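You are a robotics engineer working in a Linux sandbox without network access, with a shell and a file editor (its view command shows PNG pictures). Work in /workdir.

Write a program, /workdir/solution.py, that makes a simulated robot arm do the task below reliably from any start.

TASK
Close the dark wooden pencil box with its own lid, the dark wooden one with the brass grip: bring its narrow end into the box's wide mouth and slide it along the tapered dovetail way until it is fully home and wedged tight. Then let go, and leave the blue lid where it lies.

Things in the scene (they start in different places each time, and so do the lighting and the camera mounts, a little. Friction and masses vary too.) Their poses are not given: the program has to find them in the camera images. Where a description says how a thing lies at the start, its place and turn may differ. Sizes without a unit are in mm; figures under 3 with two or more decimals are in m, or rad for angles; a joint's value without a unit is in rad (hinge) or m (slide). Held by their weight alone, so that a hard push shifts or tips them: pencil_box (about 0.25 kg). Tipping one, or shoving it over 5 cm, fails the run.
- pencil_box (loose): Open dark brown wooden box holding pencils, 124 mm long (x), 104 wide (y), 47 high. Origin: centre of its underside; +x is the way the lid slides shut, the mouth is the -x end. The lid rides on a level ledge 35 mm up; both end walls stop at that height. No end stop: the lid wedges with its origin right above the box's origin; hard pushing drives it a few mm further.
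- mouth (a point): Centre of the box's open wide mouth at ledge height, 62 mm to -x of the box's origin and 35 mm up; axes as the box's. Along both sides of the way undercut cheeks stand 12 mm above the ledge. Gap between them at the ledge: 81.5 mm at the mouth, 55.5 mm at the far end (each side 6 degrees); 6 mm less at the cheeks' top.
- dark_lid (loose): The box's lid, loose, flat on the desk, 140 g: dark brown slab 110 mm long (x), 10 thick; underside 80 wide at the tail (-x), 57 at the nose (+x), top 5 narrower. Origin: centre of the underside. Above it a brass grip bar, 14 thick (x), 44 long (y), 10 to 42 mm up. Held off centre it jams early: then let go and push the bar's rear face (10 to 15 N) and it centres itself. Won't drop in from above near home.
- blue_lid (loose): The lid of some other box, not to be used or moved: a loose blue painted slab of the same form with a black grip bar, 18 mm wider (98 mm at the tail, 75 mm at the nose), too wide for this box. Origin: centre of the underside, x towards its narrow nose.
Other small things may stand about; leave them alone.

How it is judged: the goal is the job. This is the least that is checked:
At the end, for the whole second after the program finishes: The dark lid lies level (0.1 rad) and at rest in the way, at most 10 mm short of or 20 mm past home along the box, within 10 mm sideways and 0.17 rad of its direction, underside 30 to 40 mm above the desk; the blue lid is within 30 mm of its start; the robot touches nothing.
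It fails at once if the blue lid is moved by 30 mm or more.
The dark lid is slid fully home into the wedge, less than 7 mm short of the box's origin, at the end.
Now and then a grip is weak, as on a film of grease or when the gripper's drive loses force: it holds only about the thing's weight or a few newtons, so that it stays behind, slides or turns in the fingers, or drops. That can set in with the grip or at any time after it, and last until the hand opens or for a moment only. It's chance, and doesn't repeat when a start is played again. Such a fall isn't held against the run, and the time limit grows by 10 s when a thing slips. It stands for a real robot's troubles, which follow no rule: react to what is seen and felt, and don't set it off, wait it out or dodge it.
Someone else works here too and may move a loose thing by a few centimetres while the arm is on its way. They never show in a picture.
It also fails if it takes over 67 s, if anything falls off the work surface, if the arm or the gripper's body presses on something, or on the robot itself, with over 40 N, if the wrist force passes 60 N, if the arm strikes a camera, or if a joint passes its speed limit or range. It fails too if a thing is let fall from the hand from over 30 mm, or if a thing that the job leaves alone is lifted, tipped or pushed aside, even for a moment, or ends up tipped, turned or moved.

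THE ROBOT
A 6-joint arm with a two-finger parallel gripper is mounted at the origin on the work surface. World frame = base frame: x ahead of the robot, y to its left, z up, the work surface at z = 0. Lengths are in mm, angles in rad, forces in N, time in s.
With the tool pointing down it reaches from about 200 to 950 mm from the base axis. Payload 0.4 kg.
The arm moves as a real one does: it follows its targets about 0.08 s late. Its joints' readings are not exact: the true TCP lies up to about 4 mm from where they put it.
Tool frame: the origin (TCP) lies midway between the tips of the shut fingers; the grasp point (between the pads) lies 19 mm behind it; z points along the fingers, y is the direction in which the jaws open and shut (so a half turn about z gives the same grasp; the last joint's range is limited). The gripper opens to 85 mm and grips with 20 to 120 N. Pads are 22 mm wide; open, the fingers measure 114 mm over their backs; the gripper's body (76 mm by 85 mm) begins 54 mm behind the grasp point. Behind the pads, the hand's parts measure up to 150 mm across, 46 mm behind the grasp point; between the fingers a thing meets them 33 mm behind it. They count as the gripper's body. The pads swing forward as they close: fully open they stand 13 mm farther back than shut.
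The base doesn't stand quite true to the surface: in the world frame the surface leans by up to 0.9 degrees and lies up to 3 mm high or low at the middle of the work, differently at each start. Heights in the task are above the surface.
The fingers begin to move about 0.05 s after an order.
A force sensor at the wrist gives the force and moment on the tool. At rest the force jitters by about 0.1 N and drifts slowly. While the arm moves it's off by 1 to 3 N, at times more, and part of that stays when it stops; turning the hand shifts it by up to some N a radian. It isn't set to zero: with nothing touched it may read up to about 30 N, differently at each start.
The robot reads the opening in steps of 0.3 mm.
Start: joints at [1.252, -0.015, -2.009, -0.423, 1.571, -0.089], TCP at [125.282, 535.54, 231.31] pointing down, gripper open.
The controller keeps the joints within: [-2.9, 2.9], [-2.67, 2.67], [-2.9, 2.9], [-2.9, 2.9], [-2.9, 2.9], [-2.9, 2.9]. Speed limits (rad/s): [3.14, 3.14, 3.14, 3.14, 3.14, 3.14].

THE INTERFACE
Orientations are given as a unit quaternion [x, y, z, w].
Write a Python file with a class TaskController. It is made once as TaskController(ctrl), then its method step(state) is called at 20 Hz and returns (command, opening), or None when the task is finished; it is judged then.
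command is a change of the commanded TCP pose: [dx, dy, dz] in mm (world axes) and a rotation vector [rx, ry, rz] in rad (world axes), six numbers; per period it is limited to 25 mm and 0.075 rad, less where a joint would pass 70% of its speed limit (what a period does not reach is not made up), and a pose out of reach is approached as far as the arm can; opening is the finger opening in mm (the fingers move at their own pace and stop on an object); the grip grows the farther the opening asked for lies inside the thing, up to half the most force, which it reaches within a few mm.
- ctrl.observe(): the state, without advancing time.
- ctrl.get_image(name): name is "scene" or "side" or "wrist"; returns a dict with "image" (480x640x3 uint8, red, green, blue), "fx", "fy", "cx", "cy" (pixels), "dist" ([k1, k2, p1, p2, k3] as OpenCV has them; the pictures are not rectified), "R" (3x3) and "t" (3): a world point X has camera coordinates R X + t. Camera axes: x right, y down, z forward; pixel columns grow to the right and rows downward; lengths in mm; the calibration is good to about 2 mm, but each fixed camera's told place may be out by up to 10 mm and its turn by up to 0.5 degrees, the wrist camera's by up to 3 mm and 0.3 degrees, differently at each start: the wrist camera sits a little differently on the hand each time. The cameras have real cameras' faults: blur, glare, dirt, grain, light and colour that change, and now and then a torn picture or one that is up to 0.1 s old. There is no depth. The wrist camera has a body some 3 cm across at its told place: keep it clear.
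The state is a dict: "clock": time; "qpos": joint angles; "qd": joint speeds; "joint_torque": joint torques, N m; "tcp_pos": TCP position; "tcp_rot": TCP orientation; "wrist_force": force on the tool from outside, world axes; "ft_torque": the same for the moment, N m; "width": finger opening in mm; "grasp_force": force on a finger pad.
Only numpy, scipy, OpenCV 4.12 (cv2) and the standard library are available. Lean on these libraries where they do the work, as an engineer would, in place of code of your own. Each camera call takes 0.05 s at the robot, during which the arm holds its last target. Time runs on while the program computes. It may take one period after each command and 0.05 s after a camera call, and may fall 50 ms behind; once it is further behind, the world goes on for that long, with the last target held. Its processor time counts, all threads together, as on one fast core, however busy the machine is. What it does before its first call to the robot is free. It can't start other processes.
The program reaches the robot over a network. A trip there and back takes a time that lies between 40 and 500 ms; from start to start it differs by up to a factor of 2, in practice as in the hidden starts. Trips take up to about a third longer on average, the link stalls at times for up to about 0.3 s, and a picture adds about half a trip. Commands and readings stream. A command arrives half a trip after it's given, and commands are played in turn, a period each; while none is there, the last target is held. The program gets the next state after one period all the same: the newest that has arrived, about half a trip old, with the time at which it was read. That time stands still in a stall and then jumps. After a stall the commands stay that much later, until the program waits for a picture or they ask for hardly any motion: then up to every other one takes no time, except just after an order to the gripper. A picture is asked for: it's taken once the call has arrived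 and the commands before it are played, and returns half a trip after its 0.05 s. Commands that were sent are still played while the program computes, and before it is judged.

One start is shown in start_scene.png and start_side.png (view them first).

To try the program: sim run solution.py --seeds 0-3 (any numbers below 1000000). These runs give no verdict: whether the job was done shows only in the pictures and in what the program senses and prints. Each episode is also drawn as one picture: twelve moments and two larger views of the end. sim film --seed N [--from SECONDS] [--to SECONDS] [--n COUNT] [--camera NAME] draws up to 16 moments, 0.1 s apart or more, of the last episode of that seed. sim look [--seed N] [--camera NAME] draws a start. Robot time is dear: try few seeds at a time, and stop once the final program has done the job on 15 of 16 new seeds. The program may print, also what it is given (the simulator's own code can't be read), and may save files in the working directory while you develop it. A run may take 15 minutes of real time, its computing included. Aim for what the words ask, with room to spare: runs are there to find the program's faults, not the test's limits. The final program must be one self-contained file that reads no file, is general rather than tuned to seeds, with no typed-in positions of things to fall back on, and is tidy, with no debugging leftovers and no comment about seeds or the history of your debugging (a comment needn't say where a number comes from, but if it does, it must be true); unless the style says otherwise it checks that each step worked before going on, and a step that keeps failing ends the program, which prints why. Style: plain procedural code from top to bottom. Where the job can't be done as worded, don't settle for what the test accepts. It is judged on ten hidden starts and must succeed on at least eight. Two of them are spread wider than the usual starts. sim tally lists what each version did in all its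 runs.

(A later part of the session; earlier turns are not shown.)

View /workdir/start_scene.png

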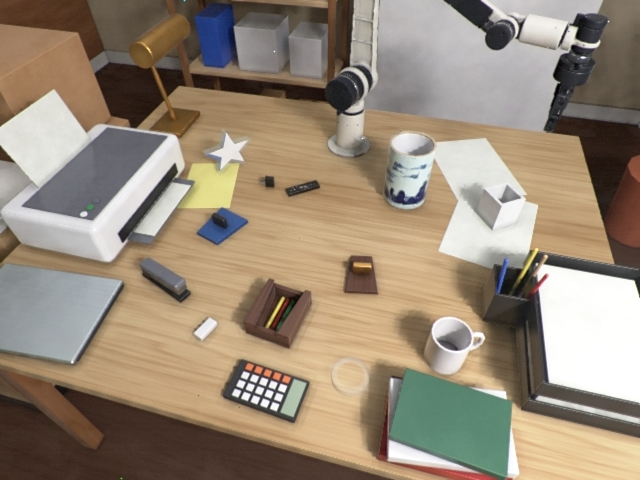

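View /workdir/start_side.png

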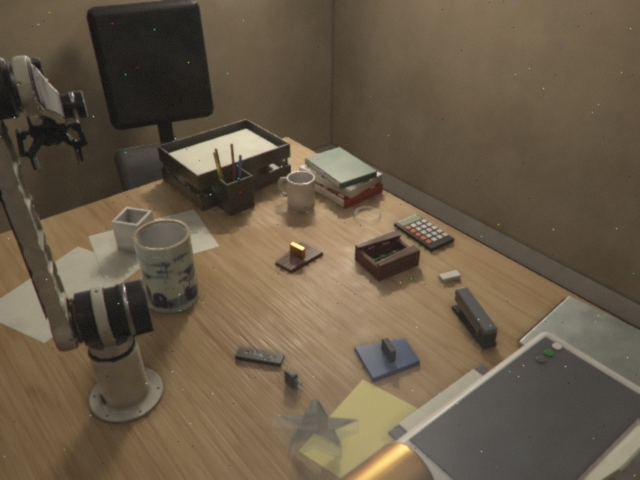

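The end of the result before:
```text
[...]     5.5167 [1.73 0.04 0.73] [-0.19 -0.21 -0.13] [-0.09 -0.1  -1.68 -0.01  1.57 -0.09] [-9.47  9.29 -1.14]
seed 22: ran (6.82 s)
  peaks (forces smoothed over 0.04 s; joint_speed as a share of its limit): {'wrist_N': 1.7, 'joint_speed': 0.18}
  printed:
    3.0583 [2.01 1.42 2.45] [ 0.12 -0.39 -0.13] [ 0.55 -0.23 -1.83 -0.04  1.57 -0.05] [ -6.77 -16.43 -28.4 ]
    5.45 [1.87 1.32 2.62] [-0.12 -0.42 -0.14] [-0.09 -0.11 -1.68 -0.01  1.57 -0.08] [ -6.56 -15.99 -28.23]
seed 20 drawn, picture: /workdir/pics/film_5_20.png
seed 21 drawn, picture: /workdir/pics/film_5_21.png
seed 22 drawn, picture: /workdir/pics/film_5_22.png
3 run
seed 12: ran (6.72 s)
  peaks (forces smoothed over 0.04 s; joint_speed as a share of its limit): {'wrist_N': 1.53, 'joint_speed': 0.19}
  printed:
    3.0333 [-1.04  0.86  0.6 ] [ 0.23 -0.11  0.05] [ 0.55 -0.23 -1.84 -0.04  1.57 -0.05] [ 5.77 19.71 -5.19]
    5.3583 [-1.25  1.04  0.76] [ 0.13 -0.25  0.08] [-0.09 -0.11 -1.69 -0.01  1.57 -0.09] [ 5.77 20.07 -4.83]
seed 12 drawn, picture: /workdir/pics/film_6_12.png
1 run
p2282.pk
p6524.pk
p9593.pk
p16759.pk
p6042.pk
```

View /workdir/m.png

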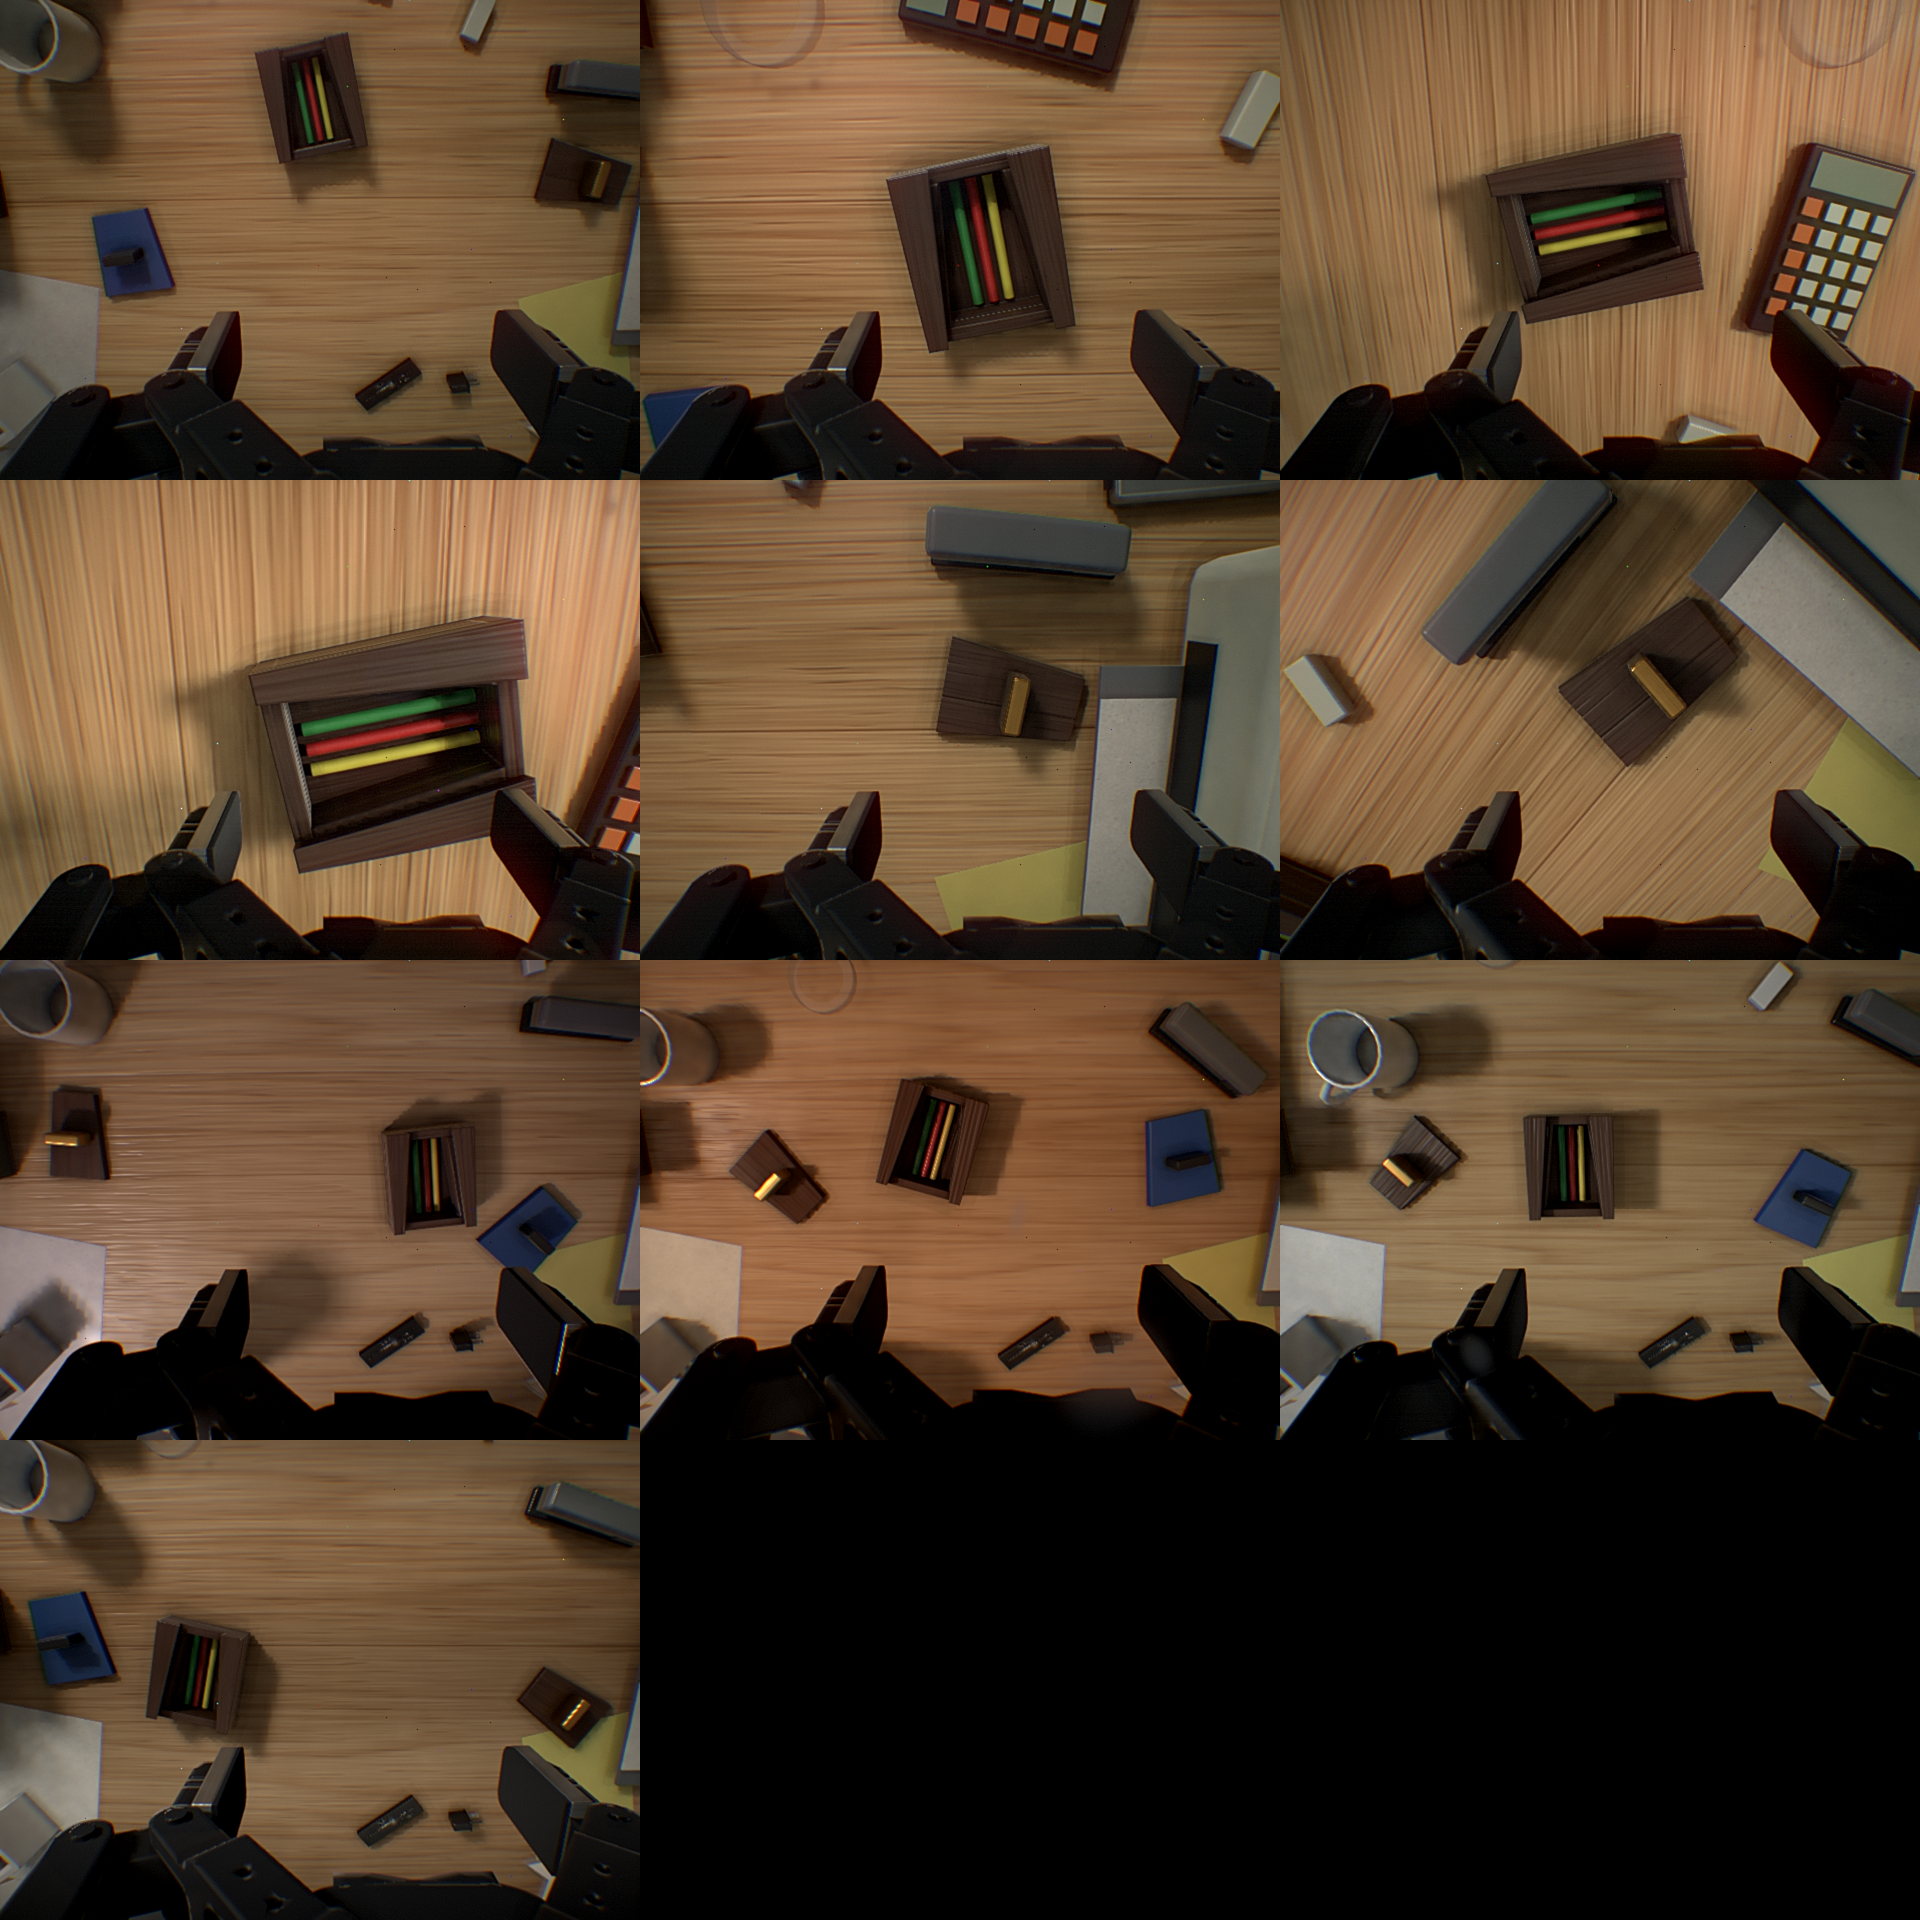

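```bash
cd /workdir; python3 -c "
import cv2,numpy as np,pickle
D=pickle.load(open('data/p2282.pk','rb'))
def z(i,x,y,w):
  im=D[i]['image'][y:y+w,x:x+w,::-1]; return cv2.resize(((im/255.)**.55*255).astype('u1'),(800,800),interpolation=cv2.INTER_CUBIC)
cv2.imwrite('m.png',np.vstack([np.hstack([z(4,220,130,240),z(5,190,110,250)]),np.hstack([z(6,235,110,320),z(8,265,100,210)])]))"
```

View /workdir/m.png

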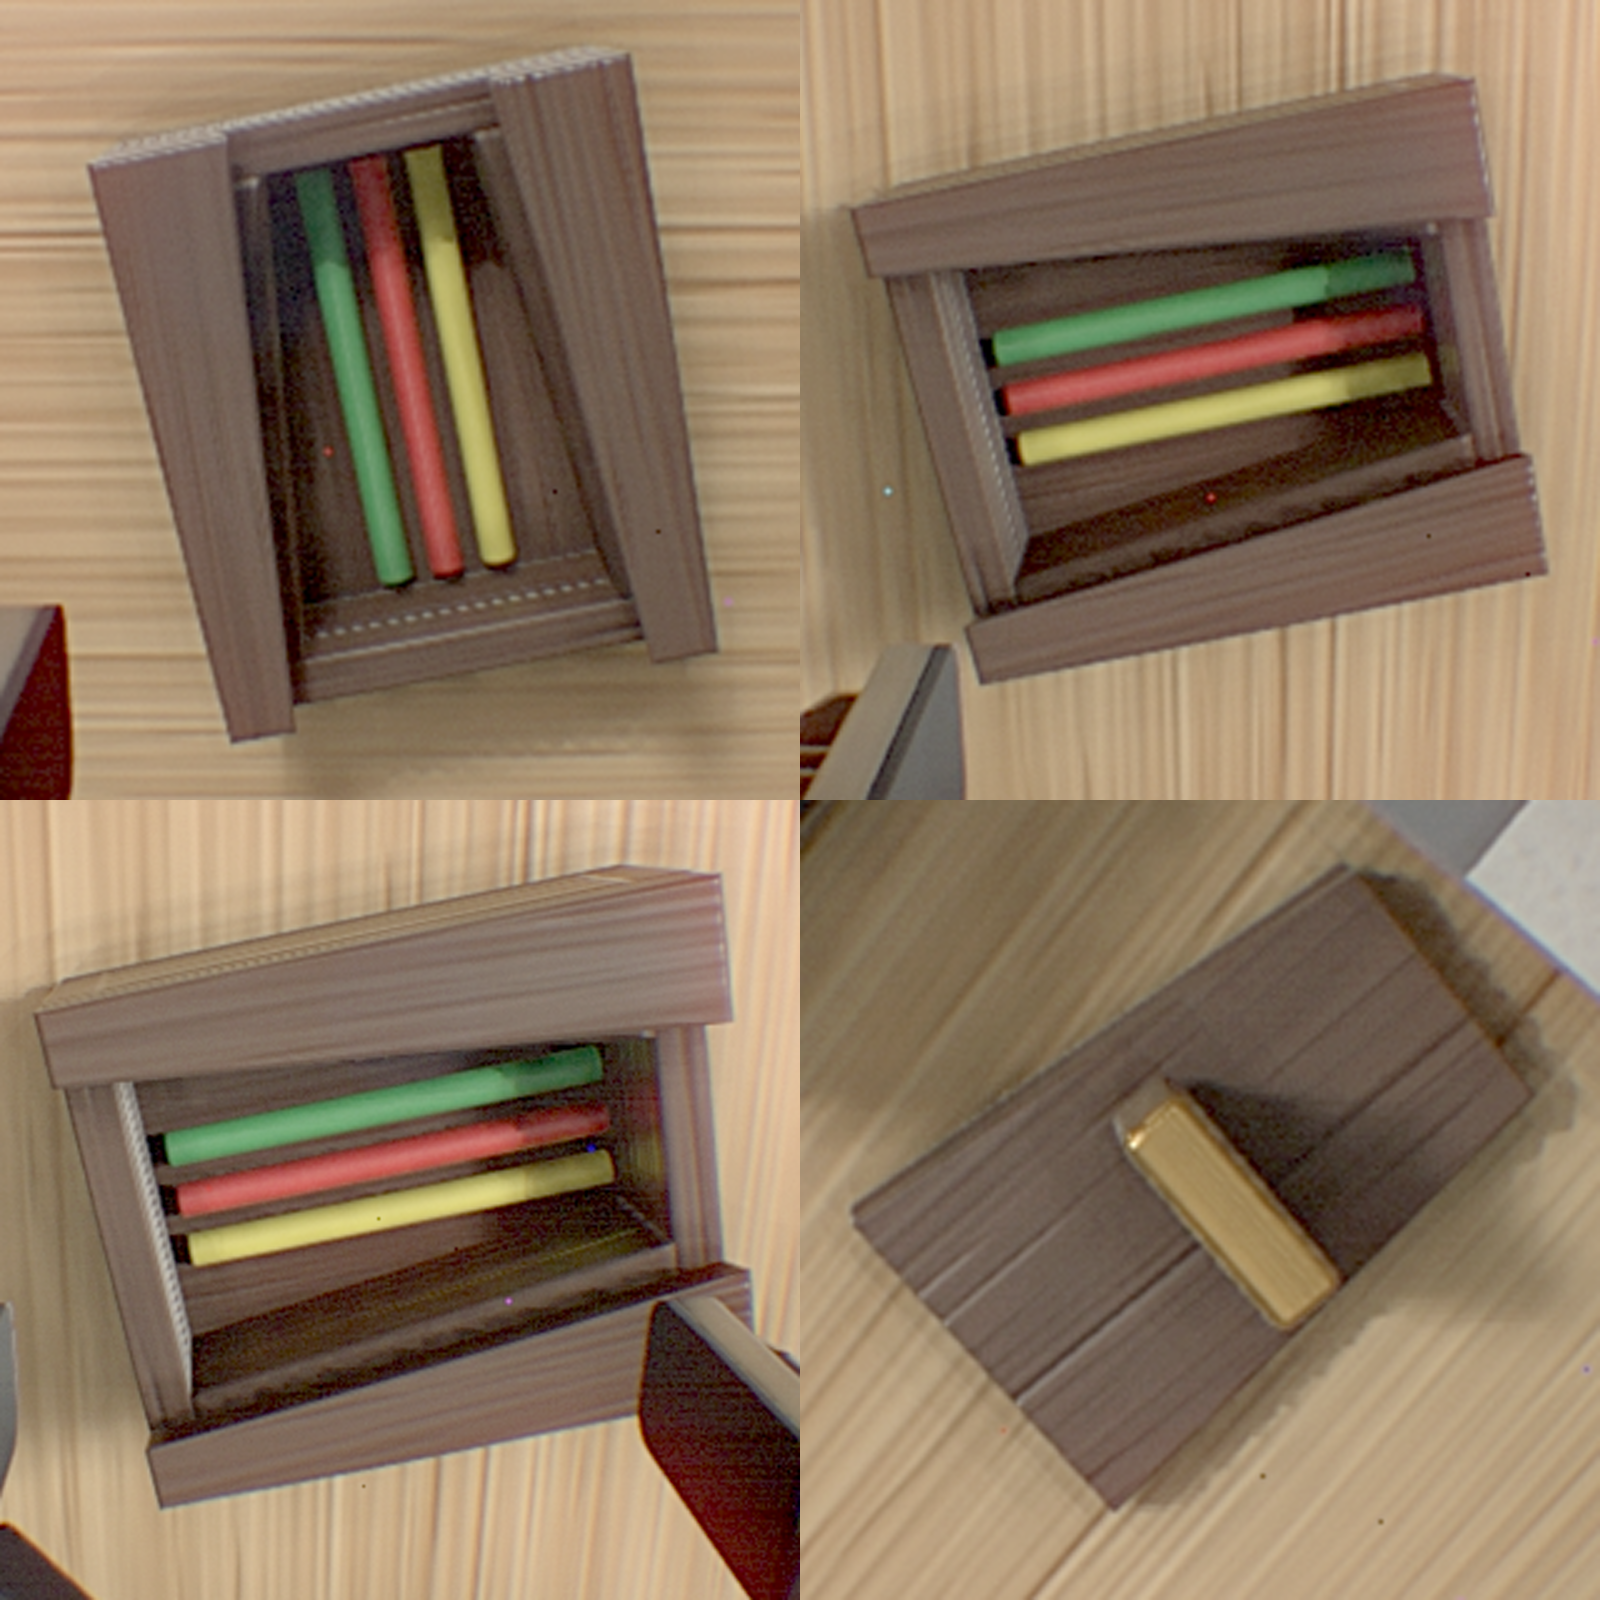

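```bash
cd /workdir; cat > vis.py <<'E'
"""Close the pencil box with its sliding dovetail lid.

The things are found by fitting their outlines to wrist camera pictures. The lid is
held by the flat faces of its grip bar, led through the mouth and along the way, set
down on the ledge, and pushed home with the rear finger, free to centre itself.

Lengths are in mm, angles in rad, poses are 4x4 matrices.
"""
from types import SimpleNamespace

import cv2
import numpy as np
from scipy import ndimage
from scipy.optimize import least_squares
from scipy.spatial import ConvexHull
from scipy.spatial.transform import Rotation

cv2.setNumThreads(1)

#CONSTANTS

# ---------------------------------------------------------------- geometry

def pose(x=0.0, y=0.0, z=0.0, roll=0.0, pitch=0.0, yaw=0.0):
    T = np.eye(4)
    T[:3, :3] = Rotation.from_euler("xyz", [roll, pitch, yaw]).as_matrix()
    T[:3, 3] = x, y, z
    return T


def transform(T, points):
    return np.asarray(points) @ T[:3, :3].T + T[:3, 3]


def relative(frame, T):
    """T as seen from the given frame."""
    return np.linalg.inv(frame) @ T


def heading(T):
    return np.arctan2(T[1, 0], T[0, 0])


def tilt(T):
    return np.arccos(np.clip(T[2, 2], -1, 1))


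def wrap(angle):
    return (angle + np.pi) % (2 * np.pi) - np.pi


def face(half_length, rear, front, z):
    """Corners of a level quadrilateral; rear and front are its ends' y ranges."""
    return np.array([[-half_length, rear[0], z], [half_length, front[0], z],
                     [half_length, front[1], z], [-half_length, rear[1], z]], float)


def centred_face(length, rear_width, front_width, z):
    rear, front = rear_width / 2, front_width / 2
    return face(length / 2, (-rear, rear), (-front, front), z)


def lid_model(tail, nose):
    bar_top = centred_face(14, 44, 44, 42)
    return SimpleNamespace(
        dark=[np.vstack([centred_face(110, tail, nose, 0),
                         centred_face(110, tail - 5, nose - 5, 10)])],
        covers=[np.vstack([centred_face(14, 44, 44, 10), bar_top])],
        light=[bar_top], top=10)


def box_model():
    base = np.vstack([centred_face(124, 104, 104, 0), centred_face(124, 104, 104, 35)])
    cheek = np.vstack([face(62, (40.75, 52), (27.75, 52), 35),
                       face(62, (37.75, 52), (24.75, 52), 47)])
    cheeks = [cheek, cheek * [1, -1, 1]]
    return SimpleNamespace(dark=[base] + cheeks, covers=[],
                           light=[c[4:] for c in cheeks], top=47)


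# A model has convex solids darker than the desk, solids that cover parts of those,
# faces lighter than the rest of the thing, and the height of its top.
LID = lid_model(80, 57)
BLUE_LID = lid_model(98, 75)
BOX = box_model()
FACE_EDGES = [(0, 1), (1, 2), (2, 3), (3, 0)]
SOLID_EDGES = FACE_EDGES + [(4, 5), (5, 6), (6, 7), (7, 4), (0, 4), (1, 5), (2, 6), (3, 7)]


def hand_solids(width):
    """Convex solids around the fingers and the gripper's body, in the tool frame."""
    inner, tip = width / 2 - 3, 4 - 13 * (width / 85) ** 2
    pad = (inner, inner + 16)
    finger = np.vstack([face(14, pad, pad, tip),
                        face(14, (inner, inner + 24), (inner, inner + 24), tip - 42)])
    knuckle = (inner, inner + 40)
    links = np.vstack([face(20, knuckle, knuckle, tip - 42), face(22, (10, 75), (10, 75), -90)])
    body = np.vstack([centred_face(76, 85, 85, -88), centred_face(76, 85, 85, -110)])
    return [finger, finger * [1, -1, 1], links, links * [1, -1, 1], body]


# ------------------------------------------------------------------ vision

def make_view(shot, tool, width):
    """Prepare a wrist picture: rectified, with its edge maps and what the hand hides."""
    K = np.array([[shot["fx"], 0, shot["cx"]], [0, shot["fy"], shot["cy"]], [0, 0, 1]])
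    rgb = cv2.undistort(cv2.medianBlur(shot["image"], 3), K, np.asarray(shot["dist"], float))
    rgb = rgb.astype(np.float32)
    to_camera = np.eye(4)
    to_camera[:3, :3], to_camera[:3, 3] = shot["R"], shot["t"]
    grey = cv2.GaussianBlur(cv2.cvtColor(rgb, cv2.COLOR_RGB2GRAY), (0, 0), 0.7)
    soft = cv2.GaussianBlur(np.log(grey + 10), (0, 0), 2.0)
    slope = [cv2.Sobel(soft, cv2.CV_32F, *order, scale=1 / 8) for order in ((1, 0), (0, 1))]
    return SimpleNamespace(rgb=rgb, grey=grey, slope=slope, K=K, to_camera=to_camera, tool=tool,
                           hidden=[transform(tool, s) for s in hand_solids(width)])


def project(view, points):
    p = transform(view.to_camera, points) @ view.K.T
    return p[..., :2] / np.maximum(p[..., 2:], 1)


def unproject(view, pixel, z):
    """The point at height z that is seen at this pixel."""
    camera = np.linalg.inv(view.to_camera)
    ray = camera[:3, :3] @ np.linalg.solve(view.K, [*pixel, 1])
    return camera[:3, 3] + ray * (z - camera[2, 3]) / ray[2]


def covered(view, solids, pixels, margin=0.0):
    """Which of the pixels show one of these convex solids."""
    hit = np.zeros(pixels.shape[:-1], bool)
    for solid in solids:
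        sides = ConvexHull(project(view, solid)).equations
        hit |= (pixels @ sides[:, :2].T + sides[:, 2]).max(-1) < margin
    return hit


def solid_mask(view, solids):
    mask = np.zeros(view.grey.shape, np.uint8)
    for solid in solids:
        cv2.fillConvexPoly(mask, cv2.convexHull(project(view, solid).astype(np.int32)), 1)
    return mask > 0


def outline(view, T, shapes, edges, spacing):
    """Points on the shapes' joint outline: (model points, pixels, outward normals)."""
    points, steps = [], []
    for shape in shapes:
        for a, b in shape[np.array(edges)]:
            length = np.linalg.norm(b - a)
            n = max(int(length / spacing), 1)
            points.append(a + np.outer((np.arange(n) + 0.5) / n, b - a))
            steps.append(np.tile((b - a) / length, (n, 1)))
    points, steps = np.vstack(points), np.vstack(steps)
    pixels = project(view, transform(T, points))
    along = project(view, transform(T, points + steps)) - pixels
    size = np.linalg.norm(along, axis=1)
    normals = along[:, ::-1] * [1, -1] / (size[:, None] + 1e-9)
    ahead, behind = covered(view, [transform(T, s) for s in shapes],
                            np.stack([pixels + 0.1 * normals, pixels - 0.1 * normals]))
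    normals[ahead] *= -1
    keep = (ahead != behind) & (size > 0.2 * size.max())
    return points[keep], pixels[keep], normals[keep]


def model_edges(view, model, T, spacing):
    """Expected edges: (model points, pixels, normals from dark to light, is outer)."""
    outer = outline(view, T, model.dark, SOLID_EDGES, spacing)
    inner = outline(view, T, model.light, FACE_EDGES, spacing)
    keep = np.r_[~covered(view, [transform(T, s) for s in model.covers], outer[1], 3),
                 covered(view, [transform(T, s) for s in model.dark], inner[1] + 4 * inner[2])
                 & (np.abs(inner[0][:, :2]) < [60, 50]).all(1)]
    is_outer = np.arange(len(keep)) < len(outer[0])
    return (np.vstack([outer[0], inner[0]])[keep], np.vstack([outer[1], inner[1]])[keep],
            np.vstack([outer[2], -inner[2]])[keep], is_outer[keep])


def match_edges(view, model, T, reach):
    """Look across each expected edge in sight for the picture's edge, within reach pixels."""
    points, pixels, normals, is_outer = model_edges(view, model, T, 3.0)
    seen = ((pixels > 6) & (pixels < np.array(view.grey.shape[::-1]) - 6)).all(1)
    seen &= ~covered(view, view.hidden, pixels, 3)
    pixels, normals = pixels[seen], normals[seen]
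    offsets = np.arange(-reach - 2, reach + 2.1, 0.25)
    across = pixels[:, None] + offsets[:, None] * normals[:, None]
    profile = ndimage.map_coordinates(view.grey, [across[..., 1], across[..., 0]],
                                      order=1, mode="nearest")
    contrast = np.log((profile[:, 16:] + 10) / (profile[:, :-16] + 10))
    rise = np.sqrt(profile[:, 11:-5]) - np.sqrt(profile[:, 5:-11])
    offsets = offsets[8:-8]
    best = np.argmax(rise * (1 - 0.3 * (offsets / reach) ** 2), axis=1)
    return SimpleNamespace(points=points[seen], normals=normals, is_outer=is_outer[seen],
                           offset=offsets[best], found=pixels + offsets[best, None] * normals,
                           strength=np.clip(contrast[np.arange(len(best)), best] / 0.35, 0, 1))


def edge_errors(change, view, T, edges, base, freedom):
    """Pixel errors of the edges, and the departure from base, for a change of pose."""
    moved = T @ pose(*(change * freedom))
    error = ((project(view, transform(moved, edges.points)) - edges.found) * edges.normals).sum(1)
    weight = edges.strength / np.sqrt(1 + error ** 2 / 2) ** 0.5
    return np.r_[error * weight, 3 * (base + change)]


def refine(view, model, T, freedom):
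    """Fit a model to the picture's edges. Returns its pose and how well it fits (0 to 1).

    freedom is how far off each of x, y, z, roll, pitch and yaw may be, in the thing's axes.
    """
    total = np.zeros(6)
    for reach in (8, 5, 3, 2):
        edges = match_edges(view, model, T, reach)
        if len(edges.points) < 25:
            return T, 0.0
        change = least_squares(edge_errors, np.zeros(6), method="lm", xtol=1e-2, ftol=1e-3,
                               args=(view, T, edges, total, np.array(freedom))).x
        T, total = T @ pose(*(change * freedom)), total + change
    edges = match_edges(view, model, T, 3)
    return T, float(np.mean(edges.strength * (np.abs(edges.offset) <= 1.5)))


def search(view, model, guesses, reach, freedom, tries=3):
    """Shift each guessed pose by up to reach over the picture, and refine the best ones."""
    depth = transform(view.to_camera @ guesses[0], [0, 0, model.top])[2]
    count = int(reach * view.K[0, 0] / depth / 3)
    shifts = 3 * np.mgrid[-count:count + 1, -count:count + 1].reshape(2, -1).T.astype(np.float32)
    in_sight = ~solid_mask(view, view.hidden)
    slope = np.dstack([s * in_sight for s in view.slope])
    starts = []
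    for T in guesses:
        _, pixels, normals, _ = model_edges(view, model, T, 7.0)
        where = shifts[:, None] + pixels.astype(np.float32)
        rise = np.einsum("spk,pk->sp", cv2.remap(slope, where, None, cv2.INTER_NEAREST),
                         normals.astype(np.float32))
        score = np.clip(rise, -0.02, 0.1).mean(1)
        centre = transform(T, [0, 0, model.top])
        shifted = unproject(view, project(view, centre) + shifts[score.argmax()], centre[2])
        starts.append((score.max(), pose(*(shifted - centre)) @ T))
    starts.sort(key=lambda start: -start[0])
    return max((refine(view, model, T, freedom) for _, T in starts[:tries]), key=lambda fit: fit[1])


def turned(T, angles):
    return [T @ pose(yaw=angle) for angle in angles]


def colour_maps(view):
    """How much each pixel looks like dark wood, and like blue paint, given the desk's colour."""
    in_sight = ~solid_mask(view, view.hidden)
    colour = np.log(cv2.GaussianBlur(view.rgb, (0, 0), 1.5) + 10)
    desk = np.median(colour[::4, ::4][in_sight[::4, ::4]], axis=0)
    blueness = (colour[..., 2] - desk[2]) - (colour[..., 0] - desk[0])
    green = colour[..., 1]
    around = np.minimum(cv2.morphologyEx(green, cv2.MORPH_CLOSE, np.ones((161, 161))), desk[1] + 0.1)
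    wood = np.clip((around - green - 0.25) / 0.5, 0, 1) * np.clip((0.6 - blueness) / 0.2, 0, 1)
    return wood * in_sight, np.clip((blueness - 0.7) / 0.3, 0, 1) * in_sight


def detect(view, model, likeness):
    """Find a thing anywhere on the desk, trying the largest patches of its colour."""
    smooth = cv2.GaussianBlur(likeness[::4, ::4], (0, 0), 5)
    peaks = np.argwhere((smooth == ndimage.maximum_filter(smooth, 13)) & (smooth > 0.25))
    best = None, 0.0
    for peak in sorted(peaks, key=lambda p: -smooth[tuple(p)])[:7]:
        x, y, _ = unproject(view, 4 * peak[::-1], model.top / 2)
        guesses = turned(pose(x, y), np.radians(np.arange(0, 360, 12)))
        T, quality = search(view, model, guesses, 40, ON_DESK)
        inside = solid_mask(view, [transform(T, s) for s in model.dark])
        if inside.any() and likeness[inside].mean() > 0.3 and quality > best[1]:
            best = T, quality
    return best
E
cat > dbg.py <<'E'
import cv2,numpy as np
def draw(S,v,items,crop=None):
    im=cv2.resize(((v.rgb[...,::-1]/255)**.6*255).astype('u1'),None,fx=2,fy=2)
    for s in v.hidden: cv2.polylines(im,[cv2.convexHull((S.project(v,s)*2).astype('i4'))],True,(255,128,0))
    for m,T in items:
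        if T is None: continue
        e=S.match_edges(v,m,T,3)
        for p,o,s in zip(S.project(v,S.transform(T,e.points)),e.offset,e.strength):
            cv2.circle(im,tuple(np.round(p*2+.5).astype(int)),2,(0,255,0) if abs(o)<=1.5 and s>.5 else (0,0,255),-1)
    return im
def six(S,T): return np.r_[T[:3,3],S.Rotation.from_matrix(T[:3,:3]).as_euler('xyz',degrees=True)].round(1)
def sheet(I,c=3,w=640,f='m.png'):
    I=[cv2.resize(i,(w,w*3//4),interpolation=3) for i in I]; I+=[I[0]*0]*(-len(I)%c)
    cv2.imwrite(f,np.vstack([np.hstack(I[k:k+c]) for k in range(0,len(I),c)]))
E
cat > t2.py <<'E'
import vis as S,pickle,glob,os,time,numpy as np
from dbg import *
np.set_printoptions(suppress=True)
S.ON_DESK=(20,20,8,.004,.004,.3)
def V(d):
    T=np.eye(4);T[:3,3]=d['state']['tcp_pos'];T[:3,:3]=S.Rotation.from_quat(d['state']['tcp_rot']).as_matrix();return S.make_view(d,T,d['state']['width'])
I=[]
for f in sorted(glob.glob('data/p*'),key=os.path.getmtime):
    D=pickle.load(open(f,'rb'));t=time.process_time();v=V(D[3]);w,b=S.colour_maps(v)
    r=[(m,)+S.detect(v,m,l) for m,l in((S.BOX,w),(S.LID,w),(S.BLUE_LID,b))];print(f,time.process_time()-t)
    for m,T,q in r: print(six(S,T),round(q,2),'flip',S.search(v,m,S.turned(T,[np.pi]),10,S.ON_DESK)[1])
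    I.append(draw(S,v,[x[:2] for x in r]))
    for i,d in enumerate(D[4:]):
        m,T,_=r[i>2];t=time.process_time();v=V(d);T,q=S.search(v,m,S.turned(T,np.arange(-3,4)*.1),50,S.ON_DESK)
        print('  ',six(S,T),q,time.process_time()-t,'flip',S.search(v,m,S.turned(T,[np.pi]),10,S.ON_DESK)[1]);I.append(draw(S,v,[(m,T)]))
sheet(I)
E
python3 t2.py
```

View /workdir/m.png

```text
data/p2282.pk 1.1674853989999998
[645.2  23.1   0.5  -0.   -0.   11.4] 0.91 flip 0.6247758865356445
[ 554.3 -329.6   -7.    -0.    -0.   -99.9] 0.93 flip 0.6591205596923828
[450.1 264.7   9.9   0.   -0.    7.7] 0.59 flip 0.3427462875843048
   [643.1  22.4  -0.8   0.    0.   11.5] 0.79762864112854 0.10058415999999992 flip 0.5371236801147461
   [644.8  22.8   0.2  -0.    0.   11.7] 0.9089438915252686 0.10453407999999964 flip 0.5818453431129456
   [645.2  23.   -0.4  -0.    0.   11.4] 0.8933172821998596 0.1467185999999998 flip 0.5646510720252991
   [ 555.  -325.5    1.8   -0.    -0.  -100.4] 0.769384503364563 0.07207549999999996 flip 0.466679185628891
   [ 555.5 -326.     0.8   -0.     0.  -100.5] 0.7338033318519592 0.06844617000000008 flip 0.4397991895675659
data/p6524.pk 1.2757417000000002
[ 510.1 -123.2  -19.2   -0.1    0.     6.8] 0.64 flip 0.5817183256149292
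[558.2 335.2  -5.1  -0.   -0.   -4.9] 0.88 flip 0.5432578921318054
[ 425.7 -268.9    0.3    0.    -0.   -40.7] 0.73 flip 0.39781519770622253
data/p9593.pk 1.3175812589999998
[560.1  46.6  -4.   -0.   -0.  -16. ] 0.66 flip 0.46615758538246155
[ 498.6  250.4    1.9    0.    -0.  -136.3] 0.78 flip 0.5029776096343994
[ 530.7 -266.    12.6   -0.    -0.    12.8] 0.76 flip 0.551862359046936
data/p16759.pk 1.2003778699999996
[518.8  56.   -1.9  -0.   -0.    1.5] 0.81 flip 0.5918307900428772
[515.6 264.    3.5   0.    0.  135.2] 0.77 flip 0.5282059907913208
[ 477.9 -250.    14.    -0.    -0.   -23.6] 0.76 flip 0.4938482642173767
data/p6042.pk 1.5620509799999995
[483.5 173.8  -7.1  -0.   -0.  -11.4] 0.54 flip 0.4025452136993408
[ 433.  -310.9   -2.    -0.     0.    56.8] 0.99 flip 0.57164067029953
[534.7 353.8  -6.   -0.   -0.    8.9] 0.5 flip 0.3422326147556305
```

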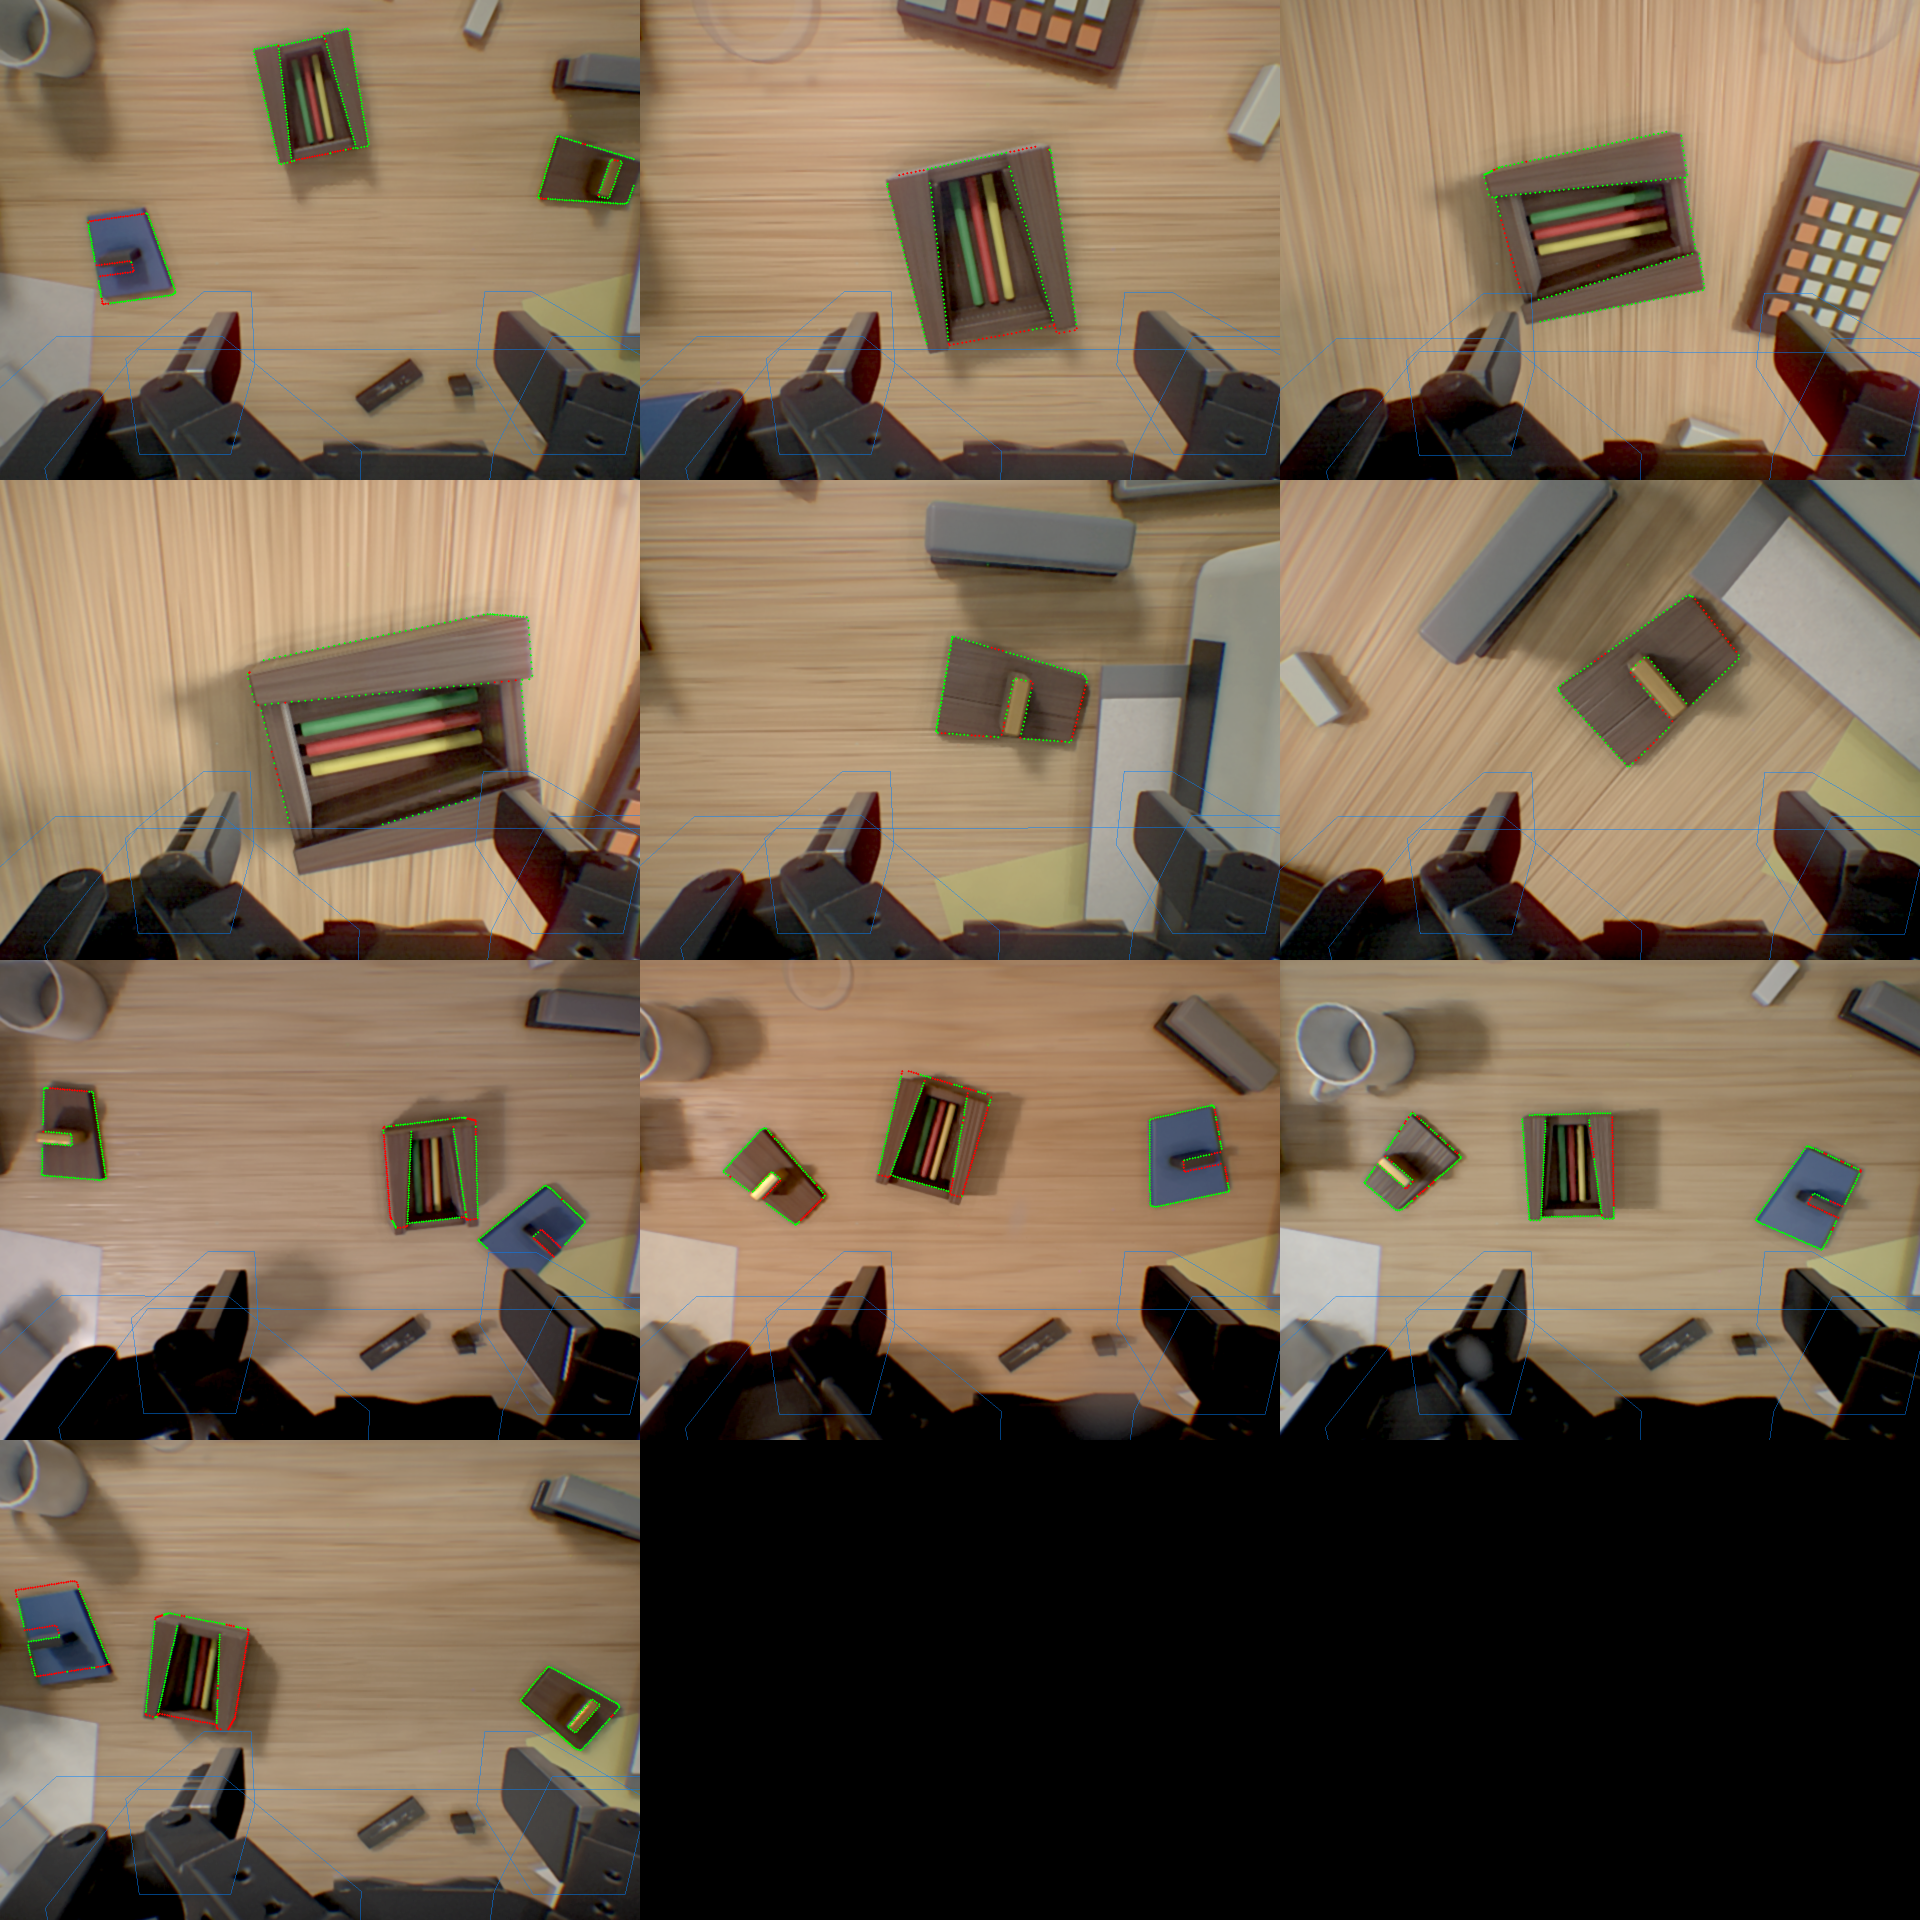

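```bash
cd /workdir; cat > t3.py <<'E'
import pickle,cv2,numpy as np
R=[]
for f,i,x,y,w in [('2282',8,265,100,210),('2282',4,220,130,250),('6524',3,360,120,180),('9593',3,220,90,180),('16759',3,60,130,150),('6042',3,120,150,180)]:
    im=pickle.load(open(f'data/p{f}.pk','rb'))[i]['image']; a=cv2.GaussianBlur(im.astype('f4'),(0,0),.8); d=np.median(a[:300].reshape(-1,3),0);n=(a/d)[y:y+w,x:x+w]
    print(d)
    r,g,b=n.transpose(2,0,1)
    F=[g,2*g-.5*r-.5*b,3*g-r-b,.8+3*(g-.5*r-.5*b)/(g+.1)]
    R.append(np.hstack([cv2.resize(o,(320,320),interpolation=2) for o in [np.clip(n[...,::-1]*200,0,255).astype('u1')]+[cv2.cvtColor(np.clip(k*200,0,255).astype('u1'),8) for k in F]]))
cv2.imwrite('m.png',np.vstack(R))
E
python3 t3.py
```

View /workdir/m.png

```text
[120.26417   97.48152   68.737595]
[134.04611   99.2014    64.399475]
[109.81895   79.60982   57.075333]
[126.788345  82.18382   51.495804]
[112.07671   88.19003   60.151894]
[106.96436  80.69707  55.13281]
```

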